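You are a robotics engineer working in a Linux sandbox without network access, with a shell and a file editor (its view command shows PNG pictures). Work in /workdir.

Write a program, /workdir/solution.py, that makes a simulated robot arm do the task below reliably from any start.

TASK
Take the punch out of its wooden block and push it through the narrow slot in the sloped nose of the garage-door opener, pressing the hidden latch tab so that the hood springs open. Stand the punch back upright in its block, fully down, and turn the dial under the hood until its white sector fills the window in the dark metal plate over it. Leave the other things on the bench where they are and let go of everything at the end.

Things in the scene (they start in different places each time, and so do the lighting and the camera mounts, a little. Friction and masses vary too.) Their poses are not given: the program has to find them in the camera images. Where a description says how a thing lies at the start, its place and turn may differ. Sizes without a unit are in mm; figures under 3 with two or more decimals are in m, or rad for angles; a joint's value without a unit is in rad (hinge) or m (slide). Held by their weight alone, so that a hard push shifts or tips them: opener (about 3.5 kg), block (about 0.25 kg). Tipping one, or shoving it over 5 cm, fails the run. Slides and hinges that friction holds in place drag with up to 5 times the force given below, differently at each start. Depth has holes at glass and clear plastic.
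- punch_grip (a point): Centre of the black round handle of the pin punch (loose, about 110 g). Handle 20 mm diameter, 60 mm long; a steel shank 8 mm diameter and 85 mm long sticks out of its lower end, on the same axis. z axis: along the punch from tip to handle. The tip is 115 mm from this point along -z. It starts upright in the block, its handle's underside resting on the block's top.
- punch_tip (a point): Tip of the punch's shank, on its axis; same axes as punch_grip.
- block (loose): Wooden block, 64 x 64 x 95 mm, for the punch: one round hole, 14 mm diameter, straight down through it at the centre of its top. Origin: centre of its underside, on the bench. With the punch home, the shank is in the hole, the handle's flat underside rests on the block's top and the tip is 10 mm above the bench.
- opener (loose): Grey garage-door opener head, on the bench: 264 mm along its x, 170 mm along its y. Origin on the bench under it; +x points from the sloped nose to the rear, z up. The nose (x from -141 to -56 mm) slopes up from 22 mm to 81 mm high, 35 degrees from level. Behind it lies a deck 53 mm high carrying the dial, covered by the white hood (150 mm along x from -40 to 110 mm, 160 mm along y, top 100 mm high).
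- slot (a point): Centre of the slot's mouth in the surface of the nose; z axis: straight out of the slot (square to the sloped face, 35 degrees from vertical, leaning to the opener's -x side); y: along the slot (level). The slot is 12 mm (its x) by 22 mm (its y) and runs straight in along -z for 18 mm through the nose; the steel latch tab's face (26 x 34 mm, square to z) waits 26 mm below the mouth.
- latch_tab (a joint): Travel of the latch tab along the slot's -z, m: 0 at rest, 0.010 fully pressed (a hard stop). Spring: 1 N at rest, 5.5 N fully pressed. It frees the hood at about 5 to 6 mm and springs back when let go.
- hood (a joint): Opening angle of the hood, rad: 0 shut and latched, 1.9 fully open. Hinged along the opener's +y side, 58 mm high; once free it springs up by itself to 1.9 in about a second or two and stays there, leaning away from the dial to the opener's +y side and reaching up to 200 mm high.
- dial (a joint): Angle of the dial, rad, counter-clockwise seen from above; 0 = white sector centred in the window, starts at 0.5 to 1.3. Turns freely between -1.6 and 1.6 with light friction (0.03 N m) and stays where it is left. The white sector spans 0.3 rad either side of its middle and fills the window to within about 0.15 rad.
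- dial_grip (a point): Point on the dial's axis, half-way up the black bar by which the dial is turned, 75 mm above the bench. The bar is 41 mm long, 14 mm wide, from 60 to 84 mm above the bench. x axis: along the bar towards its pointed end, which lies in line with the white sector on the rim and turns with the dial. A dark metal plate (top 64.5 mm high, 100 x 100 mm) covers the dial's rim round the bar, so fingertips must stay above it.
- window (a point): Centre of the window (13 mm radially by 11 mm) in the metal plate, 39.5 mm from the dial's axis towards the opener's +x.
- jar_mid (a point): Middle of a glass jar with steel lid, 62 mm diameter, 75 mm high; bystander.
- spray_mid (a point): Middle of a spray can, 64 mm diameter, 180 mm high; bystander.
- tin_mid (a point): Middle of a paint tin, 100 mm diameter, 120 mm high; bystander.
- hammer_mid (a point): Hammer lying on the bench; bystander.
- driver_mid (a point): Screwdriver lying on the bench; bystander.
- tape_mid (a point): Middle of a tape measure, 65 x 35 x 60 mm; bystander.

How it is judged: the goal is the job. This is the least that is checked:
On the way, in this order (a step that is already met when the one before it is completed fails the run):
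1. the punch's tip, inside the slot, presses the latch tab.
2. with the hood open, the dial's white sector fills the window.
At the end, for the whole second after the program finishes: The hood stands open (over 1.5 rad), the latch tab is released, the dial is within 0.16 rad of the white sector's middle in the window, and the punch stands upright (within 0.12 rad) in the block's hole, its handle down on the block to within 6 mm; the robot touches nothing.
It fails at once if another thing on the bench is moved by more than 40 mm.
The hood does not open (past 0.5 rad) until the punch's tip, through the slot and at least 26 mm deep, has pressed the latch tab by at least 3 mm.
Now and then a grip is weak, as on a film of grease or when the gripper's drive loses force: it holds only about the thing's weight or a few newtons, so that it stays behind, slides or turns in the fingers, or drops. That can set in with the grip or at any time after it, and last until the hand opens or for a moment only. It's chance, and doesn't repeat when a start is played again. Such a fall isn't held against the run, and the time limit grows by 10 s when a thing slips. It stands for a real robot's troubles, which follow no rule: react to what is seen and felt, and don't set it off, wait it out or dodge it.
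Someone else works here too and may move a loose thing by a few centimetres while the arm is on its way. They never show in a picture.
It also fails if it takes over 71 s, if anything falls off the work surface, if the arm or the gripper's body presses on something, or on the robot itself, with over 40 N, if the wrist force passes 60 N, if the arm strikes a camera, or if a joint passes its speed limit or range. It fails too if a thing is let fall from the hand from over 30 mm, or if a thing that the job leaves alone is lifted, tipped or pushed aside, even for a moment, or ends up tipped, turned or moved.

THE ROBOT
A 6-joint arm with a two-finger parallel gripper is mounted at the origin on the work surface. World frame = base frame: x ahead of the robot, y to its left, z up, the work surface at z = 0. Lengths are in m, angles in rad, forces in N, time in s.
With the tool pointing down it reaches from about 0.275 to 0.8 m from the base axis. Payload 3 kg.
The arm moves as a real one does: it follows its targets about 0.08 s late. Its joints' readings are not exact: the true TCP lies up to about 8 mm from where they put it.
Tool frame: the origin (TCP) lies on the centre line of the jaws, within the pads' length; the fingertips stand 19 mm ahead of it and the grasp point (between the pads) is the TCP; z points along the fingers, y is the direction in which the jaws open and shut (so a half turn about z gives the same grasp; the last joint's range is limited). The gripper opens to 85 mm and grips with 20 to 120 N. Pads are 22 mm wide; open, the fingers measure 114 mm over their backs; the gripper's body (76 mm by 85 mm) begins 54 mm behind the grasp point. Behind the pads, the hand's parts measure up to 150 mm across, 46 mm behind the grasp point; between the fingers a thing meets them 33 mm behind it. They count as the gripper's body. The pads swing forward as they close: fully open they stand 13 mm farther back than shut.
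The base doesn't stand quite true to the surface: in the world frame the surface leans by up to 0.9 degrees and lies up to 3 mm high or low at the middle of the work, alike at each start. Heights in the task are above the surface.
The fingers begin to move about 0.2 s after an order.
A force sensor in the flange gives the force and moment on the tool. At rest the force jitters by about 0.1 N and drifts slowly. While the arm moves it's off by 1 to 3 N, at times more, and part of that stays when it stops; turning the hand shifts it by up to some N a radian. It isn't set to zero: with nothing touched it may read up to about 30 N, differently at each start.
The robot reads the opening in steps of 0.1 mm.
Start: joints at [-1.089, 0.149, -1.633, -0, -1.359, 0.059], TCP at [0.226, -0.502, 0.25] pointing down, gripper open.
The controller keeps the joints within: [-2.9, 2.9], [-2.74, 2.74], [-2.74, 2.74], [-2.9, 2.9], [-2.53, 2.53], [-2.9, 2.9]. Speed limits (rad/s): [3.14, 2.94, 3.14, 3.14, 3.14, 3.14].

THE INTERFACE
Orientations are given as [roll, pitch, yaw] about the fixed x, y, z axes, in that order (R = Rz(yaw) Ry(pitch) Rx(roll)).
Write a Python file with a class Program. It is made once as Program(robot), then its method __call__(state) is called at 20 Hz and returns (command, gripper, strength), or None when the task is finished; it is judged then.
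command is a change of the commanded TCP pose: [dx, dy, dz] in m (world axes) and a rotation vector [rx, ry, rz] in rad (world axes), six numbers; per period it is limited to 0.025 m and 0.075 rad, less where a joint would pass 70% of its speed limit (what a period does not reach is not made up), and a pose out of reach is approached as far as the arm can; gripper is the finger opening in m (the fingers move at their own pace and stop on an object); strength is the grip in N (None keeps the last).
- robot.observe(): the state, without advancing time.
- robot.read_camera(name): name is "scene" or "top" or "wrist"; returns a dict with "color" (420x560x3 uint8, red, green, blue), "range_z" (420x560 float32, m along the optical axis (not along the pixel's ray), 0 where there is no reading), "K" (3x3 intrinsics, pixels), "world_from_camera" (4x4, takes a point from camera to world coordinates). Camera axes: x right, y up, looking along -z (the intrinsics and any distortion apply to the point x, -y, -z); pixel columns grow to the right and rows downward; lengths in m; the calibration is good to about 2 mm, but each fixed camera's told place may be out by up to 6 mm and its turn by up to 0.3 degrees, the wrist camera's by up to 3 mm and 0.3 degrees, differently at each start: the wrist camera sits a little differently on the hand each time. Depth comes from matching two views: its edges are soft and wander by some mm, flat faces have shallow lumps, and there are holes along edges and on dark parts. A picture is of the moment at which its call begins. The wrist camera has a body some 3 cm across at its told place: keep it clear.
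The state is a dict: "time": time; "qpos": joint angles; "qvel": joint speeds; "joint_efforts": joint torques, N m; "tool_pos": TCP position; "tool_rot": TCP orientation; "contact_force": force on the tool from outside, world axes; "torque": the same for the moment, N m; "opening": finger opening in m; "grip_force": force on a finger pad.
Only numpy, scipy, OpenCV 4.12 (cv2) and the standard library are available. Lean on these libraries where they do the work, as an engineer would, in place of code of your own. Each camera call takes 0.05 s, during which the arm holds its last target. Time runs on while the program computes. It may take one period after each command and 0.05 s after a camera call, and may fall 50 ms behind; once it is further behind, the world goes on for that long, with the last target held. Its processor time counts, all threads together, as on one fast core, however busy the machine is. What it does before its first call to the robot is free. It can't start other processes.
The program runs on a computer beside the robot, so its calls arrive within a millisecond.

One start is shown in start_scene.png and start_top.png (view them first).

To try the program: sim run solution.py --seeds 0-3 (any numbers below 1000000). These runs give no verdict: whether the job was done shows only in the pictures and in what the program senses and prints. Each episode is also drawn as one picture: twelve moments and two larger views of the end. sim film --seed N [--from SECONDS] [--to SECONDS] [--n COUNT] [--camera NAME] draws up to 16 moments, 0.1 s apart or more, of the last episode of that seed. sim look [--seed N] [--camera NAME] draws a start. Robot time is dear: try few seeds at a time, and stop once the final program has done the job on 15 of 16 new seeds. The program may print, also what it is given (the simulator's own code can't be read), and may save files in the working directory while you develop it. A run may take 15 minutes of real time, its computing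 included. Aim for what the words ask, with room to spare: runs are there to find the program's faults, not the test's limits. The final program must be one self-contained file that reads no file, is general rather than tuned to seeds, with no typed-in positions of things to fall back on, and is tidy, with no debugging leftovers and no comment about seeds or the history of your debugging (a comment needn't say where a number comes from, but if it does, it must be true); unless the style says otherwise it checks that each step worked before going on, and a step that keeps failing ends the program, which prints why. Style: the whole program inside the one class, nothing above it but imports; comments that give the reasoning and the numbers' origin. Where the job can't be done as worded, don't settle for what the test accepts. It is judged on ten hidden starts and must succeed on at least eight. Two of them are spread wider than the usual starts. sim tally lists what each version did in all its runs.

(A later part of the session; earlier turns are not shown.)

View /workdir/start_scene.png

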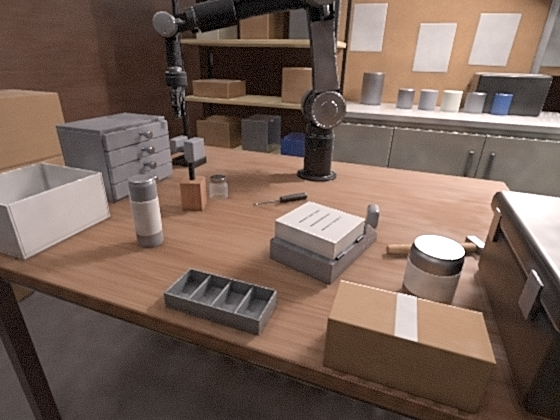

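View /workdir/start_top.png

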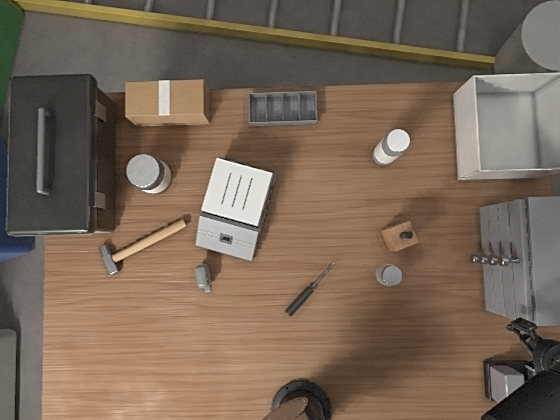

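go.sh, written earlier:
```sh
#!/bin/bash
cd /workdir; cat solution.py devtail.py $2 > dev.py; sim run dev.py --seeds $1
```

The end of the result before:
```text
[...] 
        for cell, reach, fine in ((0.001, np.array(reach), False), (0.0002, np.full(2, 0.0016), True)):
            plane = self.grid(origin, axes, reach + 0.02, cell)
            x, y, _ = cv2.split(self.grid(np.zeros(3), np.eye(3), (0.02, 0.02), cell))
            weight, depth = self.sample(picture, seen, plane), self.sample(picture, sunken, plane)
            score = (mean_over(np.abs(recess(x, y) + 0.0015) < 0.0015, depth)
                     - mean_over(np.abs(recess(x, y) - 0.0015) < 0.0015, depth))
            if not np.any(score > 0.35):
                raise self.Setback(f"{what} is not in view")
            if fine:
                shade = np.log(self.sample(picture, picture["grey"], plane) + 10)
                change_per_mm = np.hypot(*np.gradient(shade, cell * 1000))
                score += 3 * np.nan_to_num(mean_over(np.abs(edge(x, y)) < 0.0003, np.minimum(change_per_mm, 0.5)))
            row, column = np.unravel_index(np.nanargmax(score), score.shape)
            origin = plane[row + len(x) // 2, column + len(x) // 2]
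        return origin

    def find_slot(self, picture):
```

```bash
cd /workdir; sim run solution.py --seeds 1000-1007
```

```text
seed 1000: ran (41.5 s)
  peaks (forces smoothed over 0.04 s; joint_speed as a share of its limit): {'wrist_N': 17.24, 'joint_speed': 0.32}; upsets: ['opener was moved 30 mm at 8.1 s']
  printed:
      7.2 s  punch taken
     15.7 s  hood open
     24.4 s  punch home
     33.5 s  setback: the dial stands at +0.30 rad and its window is dark
     40.1 s  dial set, +0.02 rad from the middle
     40.1 s  done
seed 1001: ran (43.9 s)
  peaks (forces smoothed over 0.04 s; joint_speed as a share of its limit): {'wrist_N': 24.19, 'joint_speed': 0.4}; upsets: ['opener was moved 31 mm at 16.0 s']
  printed:
      5.8 s  setback: the punch slipped out of the fingers
     12.0 s  punch taken
     17.9 s  setback: the tip was stopped short of the tab
     25.4 s  hood open
     33.8 s  punch home
     42.5 s  dial set, +0.01 rad from the middle
     42.5 s  done
seed 1002: ran (33.95 s)
  peaks (forces smoothed over 0.04 s; joint_speed as a share of its limit): {'wrist_N': 17.02, 'joint_speed': 0.31}
  printed:
      6.8 s  punch taken
     14.9 s  the punch has shifted in the fingers
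     14.9 s  hood open
     23.4 s  punch home
     32.6 s  dial set, +0.03 rad from the middle
     32.6 s  done
seed 1003: ran (32.8 s)
  peaks (forces smoothed over 0.04 s; joint_speed as a share of its limit): {'wrist_N': 16.88, 'joint_speed': 0.44}; upsets: ['opener was moved 34 mm at 1.9 s']
  printed:
      7.3 s  punch taken
     15.7 s  hood open
     23.7 s  punch home
     31.4 s  dial set, +0.01 rad from the middle
     31.4 s  done
seed 1004: ran (39.88 s, 0.08 s of it while the program computed)
  peaks (forces smoothed over 0.04 s; joint_speed as a share of its limit): {'wrist_N': 26.42, 'joint_speed': 0.33}; upsets: ['opener was moved 32 mm at 13.9 s']
  printed:
      5.8 s  setback: the punch slipped out of the fingers
     11.9 s  punch taken
     21.4 s  hood open
     29.3 s  punch home
     38.5 s  dial set, -0.01 rad from the middle
     38.5 s  done
seed 1005: ran (32.5 s)
  peaks (forces smoothed over 0.04 s; joint_speed as a share of its limit): {'wrist_N': 23.99, 'joint_speed': 0.37}
  printed:
      7.2 s  punch taken
     14.9 s  hood open
     22.8 s  punch home
     31.1 s  dial set, +0.03 rad from the middle
     31.1 s  done
seed 1006: ran (35.25 s)
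  peaks (forces smoothed over 0.04 s; joint_speed as a share of its limit): {'wrist_N': 16.24, 'joint_speed': 0.38}; upsets: ['opener was moved 27 mm at 10.4 s']
  printed:
      7.3 s  punch taken
     17.2 s  hood open
     25.9 s  punch home
     33.9 s  dial set, +0.02 rad from the middle
     33.9 s  done
seed 1007: ran (35.45 s)
  peaks (forces smoothed over 0.04 s; joint_speed as a share of its limit): {'wrist_N': 19.47, 'joint_speed': 0.31}; upsets: ['opener was moved 19 mm at 7.9 s']
  printed:
      6.8 s  punch taken
     15.8 s  hood open
     24.4 s  punch home
     34.1 s  dial set, +0.03 rad from the middle
     34.1 s  done
seed 1000 drawn, picture: /workdir/pics/film_47_1000.png
seed 1001 drawn, picture: /workdir/pics/film_47_1001.png
seed 1002 drawn, picture: /workdir/pics/film_47_1002.png
seed 1003 drawn, picture: /workdir/pics/film_47_1003.png
seed 1004 drawn, picture: /workdir/pics/film_47_1004.png
seed 1005 drawn, picture: /workdir/pics/film_47_1005.png
seed 1006 drawn, picture: /workdir/pics/film_47_1006.png
seed 1007 drawn, picture: /workdir/pics/film_47_1007.png
8 run
```

```bash
cd /workdir; cat > ends.py <<'E'
import cv2,sys,glob,numpy as np,os
ims=[]
for s in range(int(sys.argv[1]),int(sys.argv[1])+8):
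    im=cv2.imread(max(glob.glob(f'pics/film_*_{s}.png'),key=os.path.getmtime))[675:];im=cv2.resize(im,None,fx=.8,fy=.8,interpolation=cv2.INTER_AREA);cv2.putText(im,str(s),(5,40),0,.8,(0,0,255),2);ims.append(im)
cv2.imwrite('a.png',np.vstack([np.hstack(ims[i:i+2]) for i in range(0,8,2)]))
E
python3 ends.py 1000; sim film --seed 1002 --from 11 --to 24 --n 16 --camera wrist
```

View /workdir/a.png

```text
picture: /workdir/pics/part_2_1002.png
```

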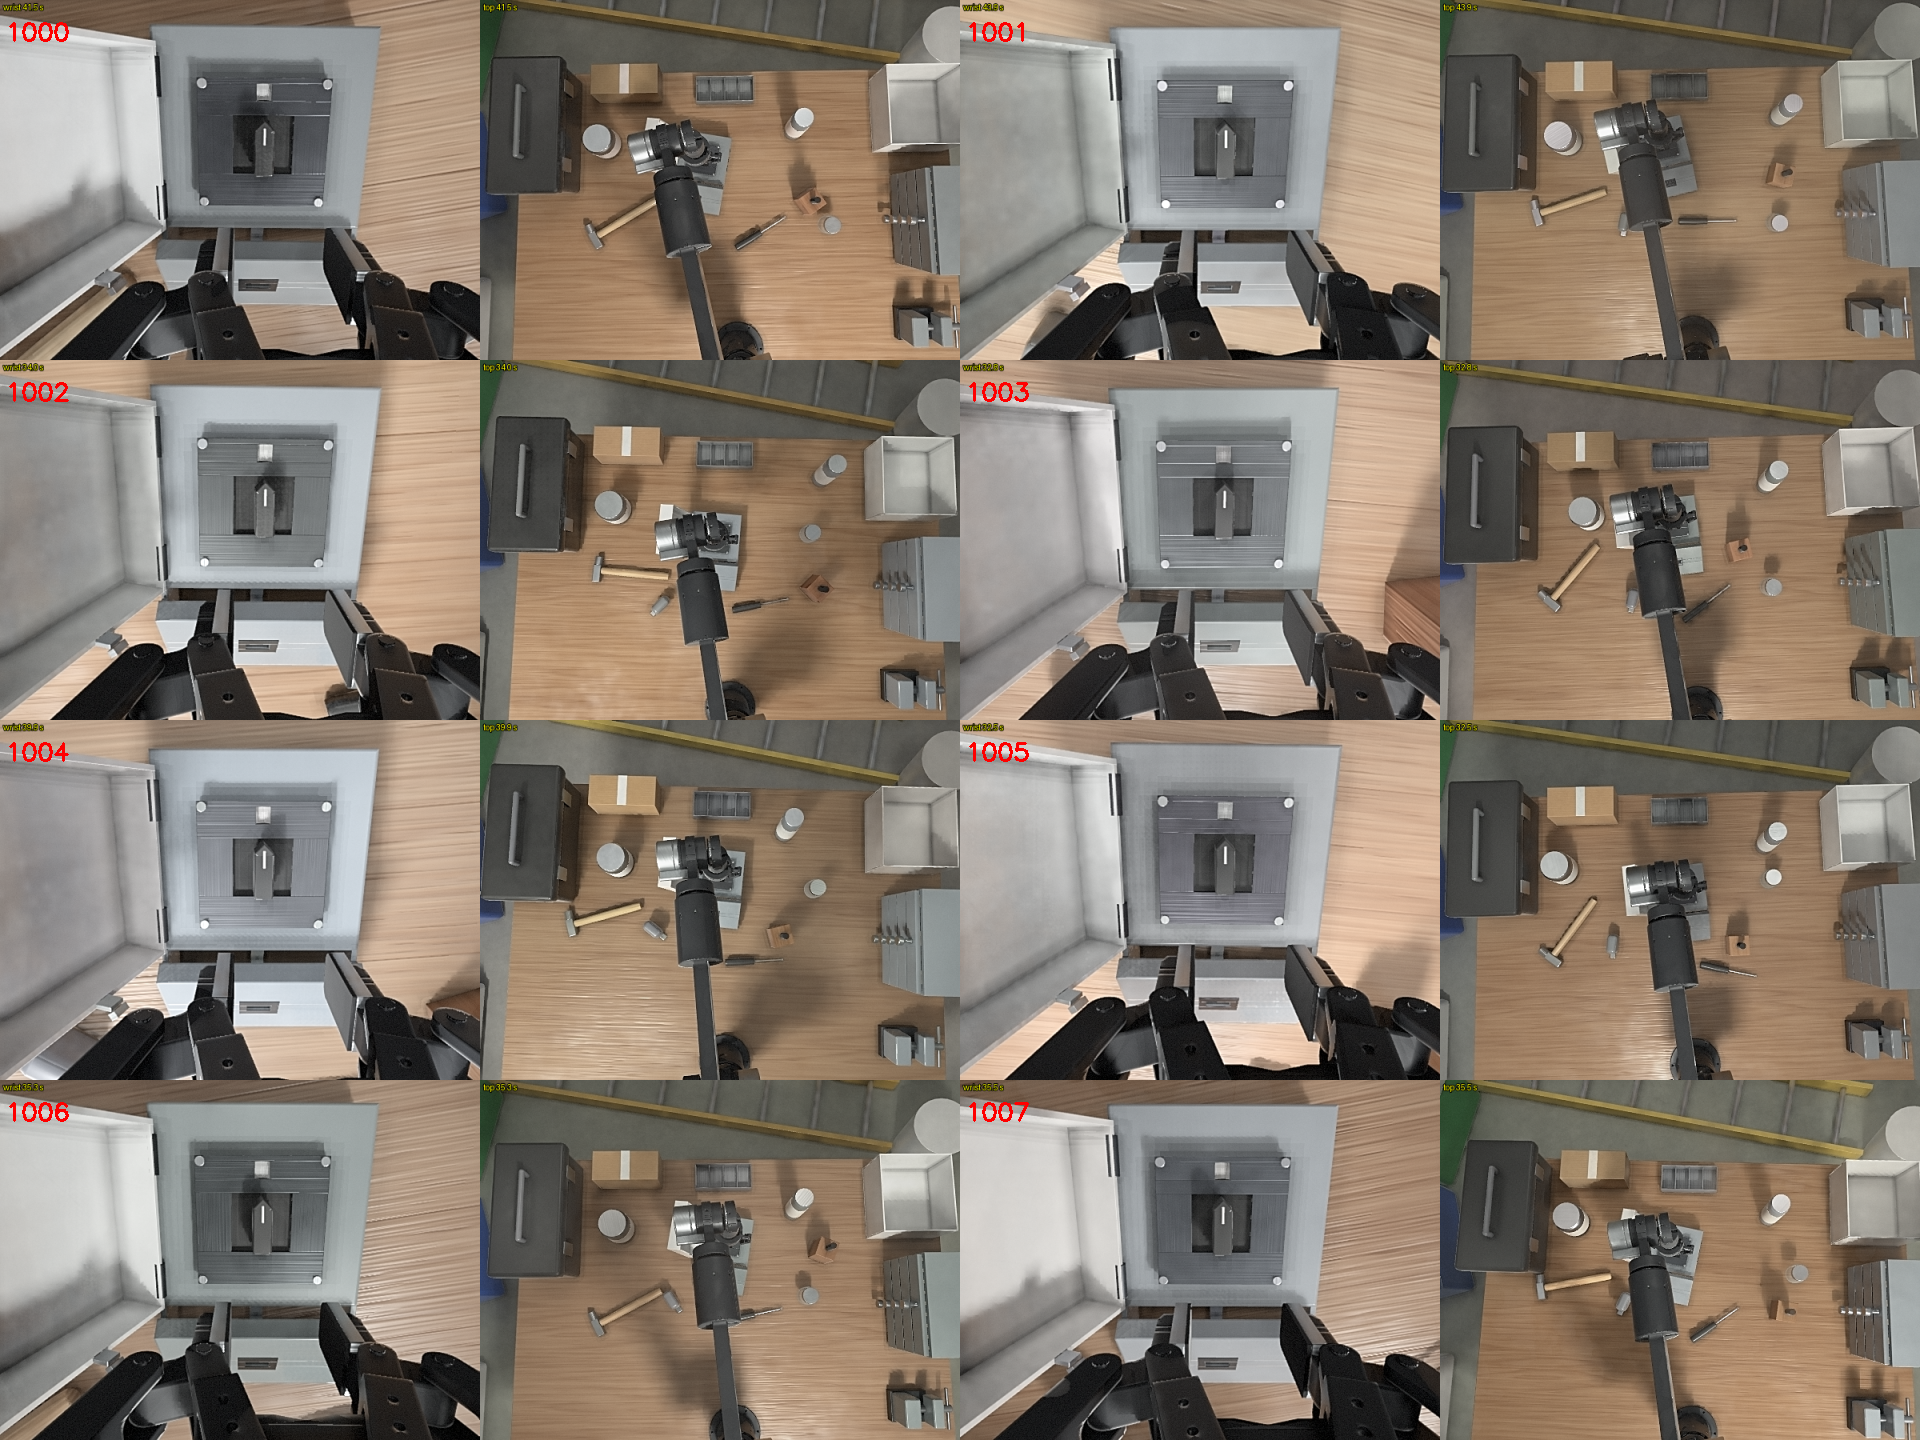

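```bash
cd /workdir; sim run solution.py --seeds 1008-1015 | grep -v drawn; python3 ends.py 1008
```

View /workdir/a.png

View /workdir/pics/part_2_1002.png

```text
seed 1008: ran (33.55 s, 0.05 s of it while the program computed)
  peaks (forces smoothed over 0.04 s; joint_speed as a share of its limit): {'wrist_N': 23.1, 'joint_speed': 0.25}; upsets: ['opener was moved 19 mm at 8.4 s']
  printed:
      6.8 s  punch taken
     15.2 s  hood open
     23.6 s  punch home
     32.2 s  dial set, +0.03 rad from the middle
     32.2 s  done
seed 1009: ran (37.05 s)
  peaks (forces smoothed over 0.04 s; joint_speed as a share of its limit): {'wrist_N': 25.95, 'joint_speed': 0.31}; upsets: ['opener was moved 32 mm at 9.5 s']
  printed:
      7.0 s  punch taken
     17.6 s  hood open
     26.1 s  punch home
     35.7 s  dial set, -0.02 rad from the middle
     35.7 s  done
seed 1010: ran (32.02 s, 0.07 s of it while the program computed)
  peaks (forces smoothed over 0.04 s; joint_speed as a share of its limit): {'wrist_N': 20.28, 'joint_speed': 0.39}
  printed:
      7.2 s  punch taken
     15.1 s  hood open
     23.0 s  punch home
     30.7 s  dial set, +0.04 rad from the middle
     30.7 s  done
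seed 1011: ran (37.26 s, 0.06 s of it while the program computed)
  peaks (forces smoothed over 0.04 s; joint_speed as a share of its limit): {'wrist_N': 21.28, 'joint_speed': 0.31}; upsets: ['opener was moved 32 mm at 10.2 s']
  printed:
      7.0 s  punch taken
     17.3 s  hood open
     26.2 s  punch home
     35.9 s  dial set, -0.01 rad from the middle
     35.9 s  done
seed 1012: ran (37.75 s)
  peaks (forces smoothed over 0.04 s; joint_speed as a share of its limit): {'wrist_N': 16.82, 'joint_speed': 0.25}
  printed:
      4.8 s  setback: the handle is not between the fingers
     10.9 s  punch taken
     19.1 s  hood open
     28.1 s  punch home
     36.4 s  dial set, -0.01 rad from the middle
     36.4 s  done
seed 1013: ran (38.95 s)
  peaks (forces smoothed over 0.04 s; joint_speed as a share of its limit): {'wrist_N': 30.24, 'joint_speed': 0.42}; upsets: ['opener was moved 30 mm at 11.3 s']
  printed:
      7.5 s  punch taken
     18.4 s  hood open
     28.6 s  punch home
     37.6 s  dial set, -0.01 rad from the middle
     37.6 s  done
seed 1014: ran (33.3 s)
  peaks (forces smoothed over 0.04 s; joint_speed as a share of its limit): {'wrist_N': 23.82, 'joint_speed': 0.36}
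  printed:
      7.2 s  punch taken
     14.9 s  hood open
     22.9 s  punch home
     31.9 s  dial set, -0.02 rad from the middle
     31.9 s  done
seed 1015: ran (34.87 s, 0.07 s of it while the program computed)
  peaks (forces smoothed over 0.04 s; joint_speed as a share of its limit): {'wrist_N': 16.73, 'joint_speed': 0.44}; upsets: ['opener was moved 29 mm at 2.8 s']
  printed:
      7.7 s  punch taken
     16.2 s  hood open
     24.7 s  punch home
     33.5 s  dial set, +0.01 rad from the middle
     33.5 s  done
8 run
```

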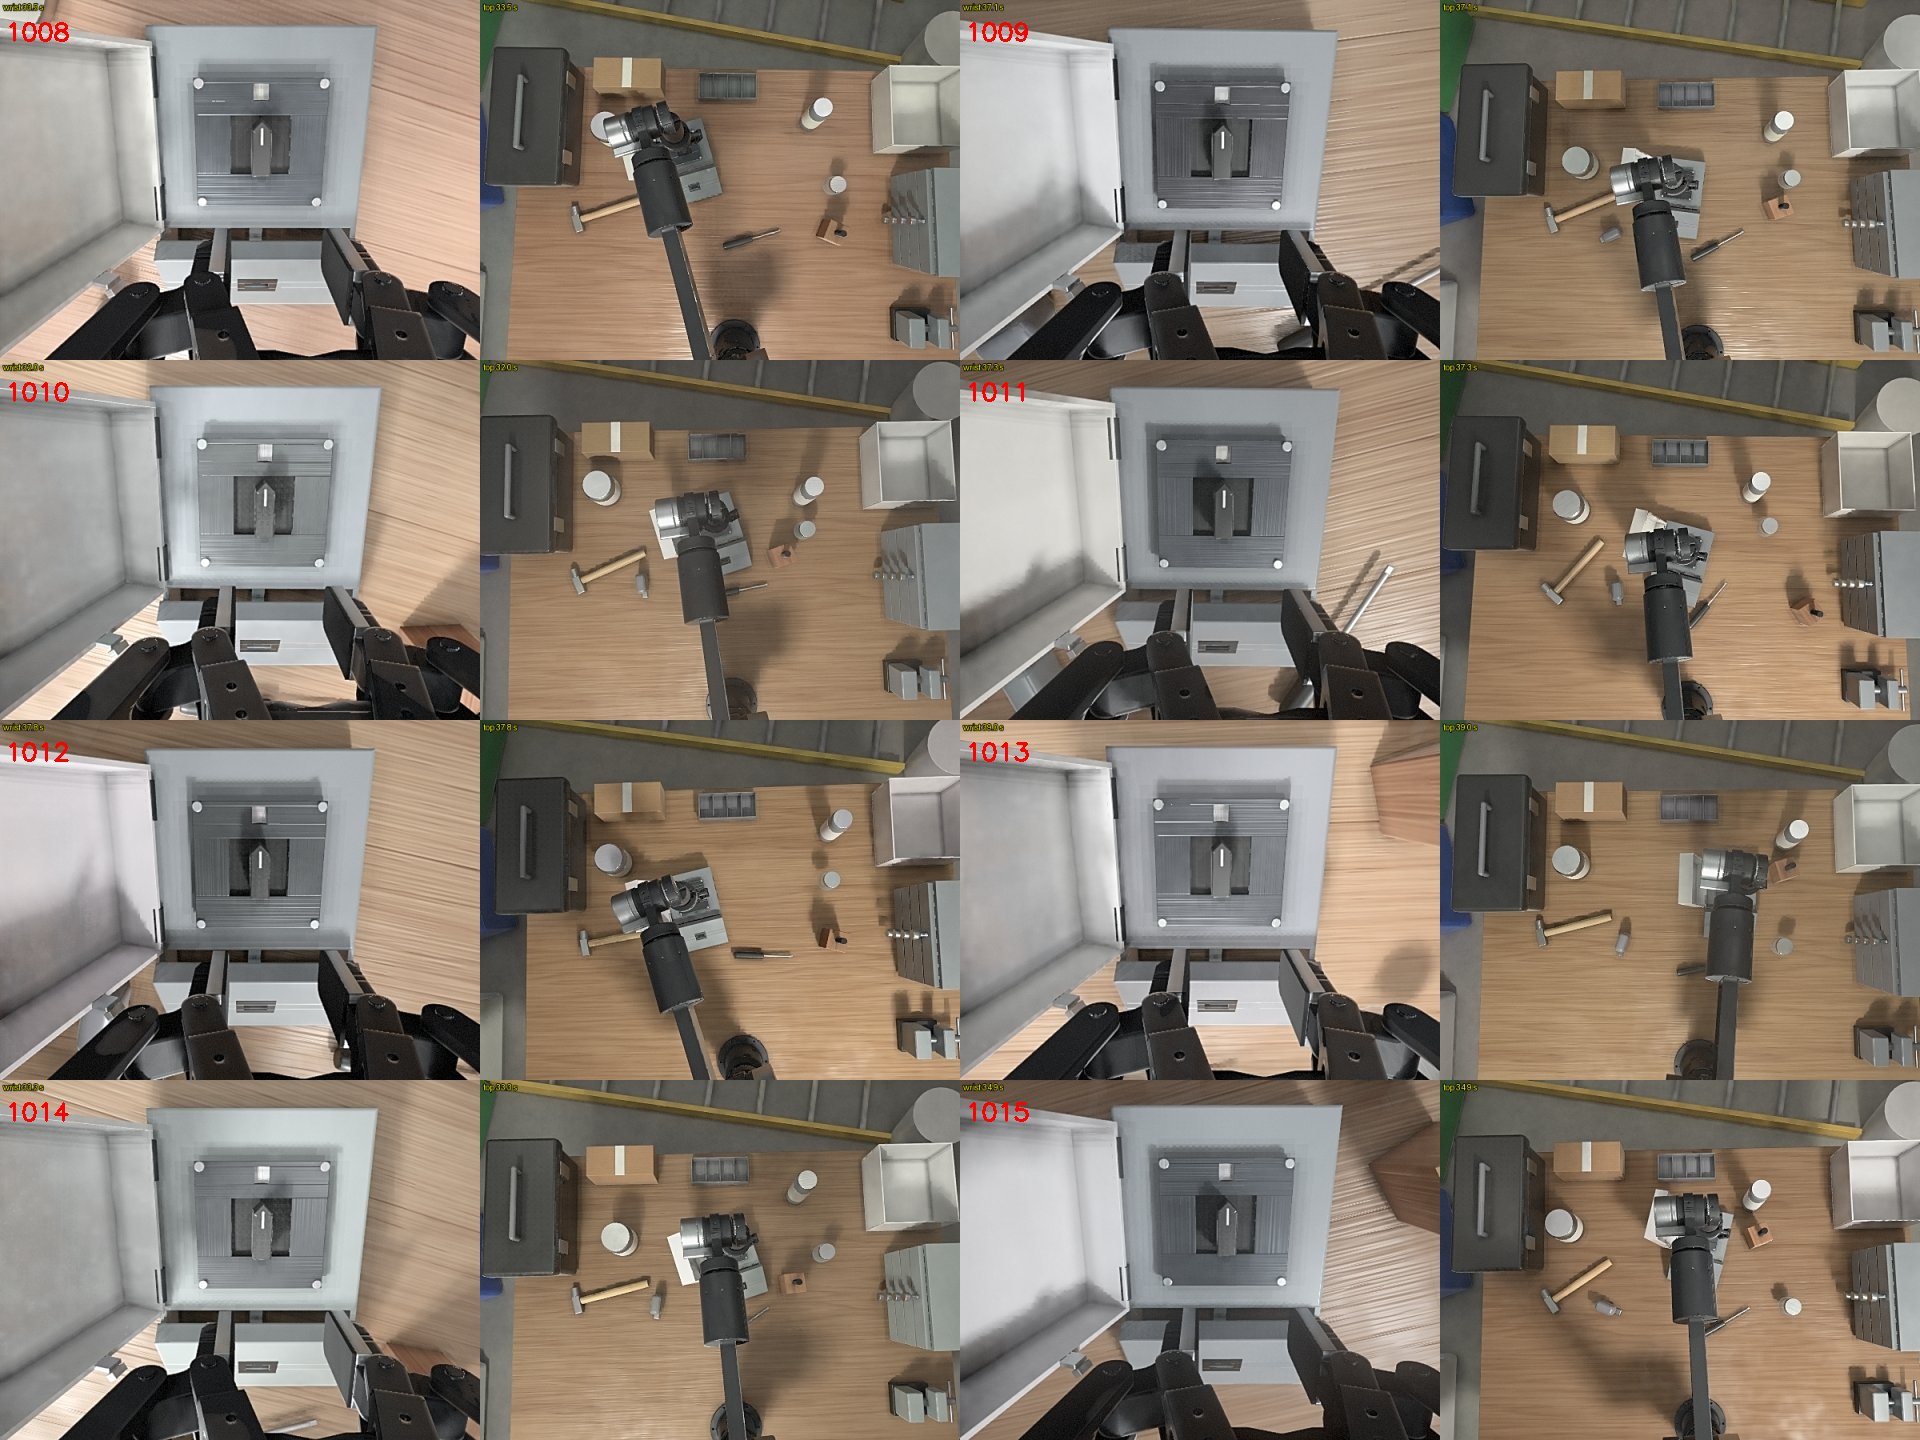

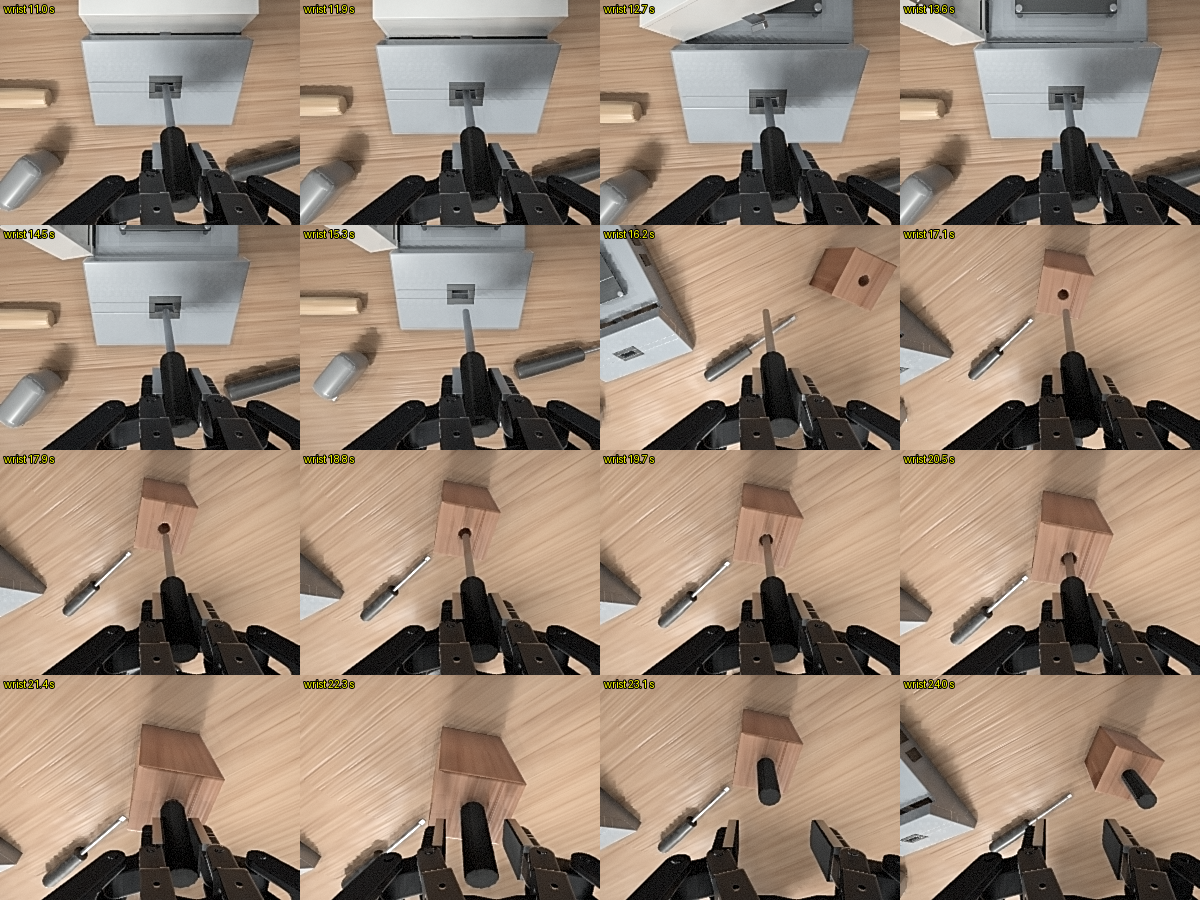

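```bash
cd /workdir; sim tally solution.py | tail -8; mkdir -p scratch; mv data an*.py cs*.py e[0-9]*.py ed.py ex1.py f[0-9].py cap.py dev.py devtail.py go.sh jm.* kin.py lg.py pv.py rp.py reach.py show.py v.py ends.py o1.txt [abc].png scratch/; rm -rf __pycache__; ls; grep -nE "open\(|pickle|seed|TODO|todo" solution.py
```

```text
version 9, dev.py: 3 runs, on seeds 3-5; peak wrist force 40 N, highest fall 129 mm, largest shift of a thing to be left alone 8 mm
version 10, dev.py: 3 runs, on seeds 3-5; peak wrist force 17 N, highest fall 139 mm, largest shift of a thing to be left alone 0 mm
version 11, dev.py: 8 runs, on seeds 10-17; peak wrist force 22 N, highest fall 0 mm, largest shift of a thing to be left alone 0 mm
version 12, dev.py: 2 runs, on seeds 4-5; peak wrist force 15 N, highest fall 0 mm, largest shift of a thing to be left alone 0 mm
version 13, dev.py: 1 runs, on seeds 1; peak wrist force 25 N, highest fall 0 mm, largest shift of a thing to be left alone 0 mm
version 14, dev.py: 2 runs, on seeds 1; peak wrist force 25 N, highest fall 0 mm, largest shift of a thing to be left alone 0 mm
version 15, dev.py: 1 runs, on seeds 1; peak wrist force 15 N, highest fall 0 mm, largest shift of a thing to be left alone 0 mm
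version 16, solution.py as it stands: 16 runs, on seeds 1000-1015; peak wrist force 30 N, highest fall 0 mm, largest shift of a thing to be left alone 0 mm
pics
scratch
solution.py
start_scene.png
start_top.png
```

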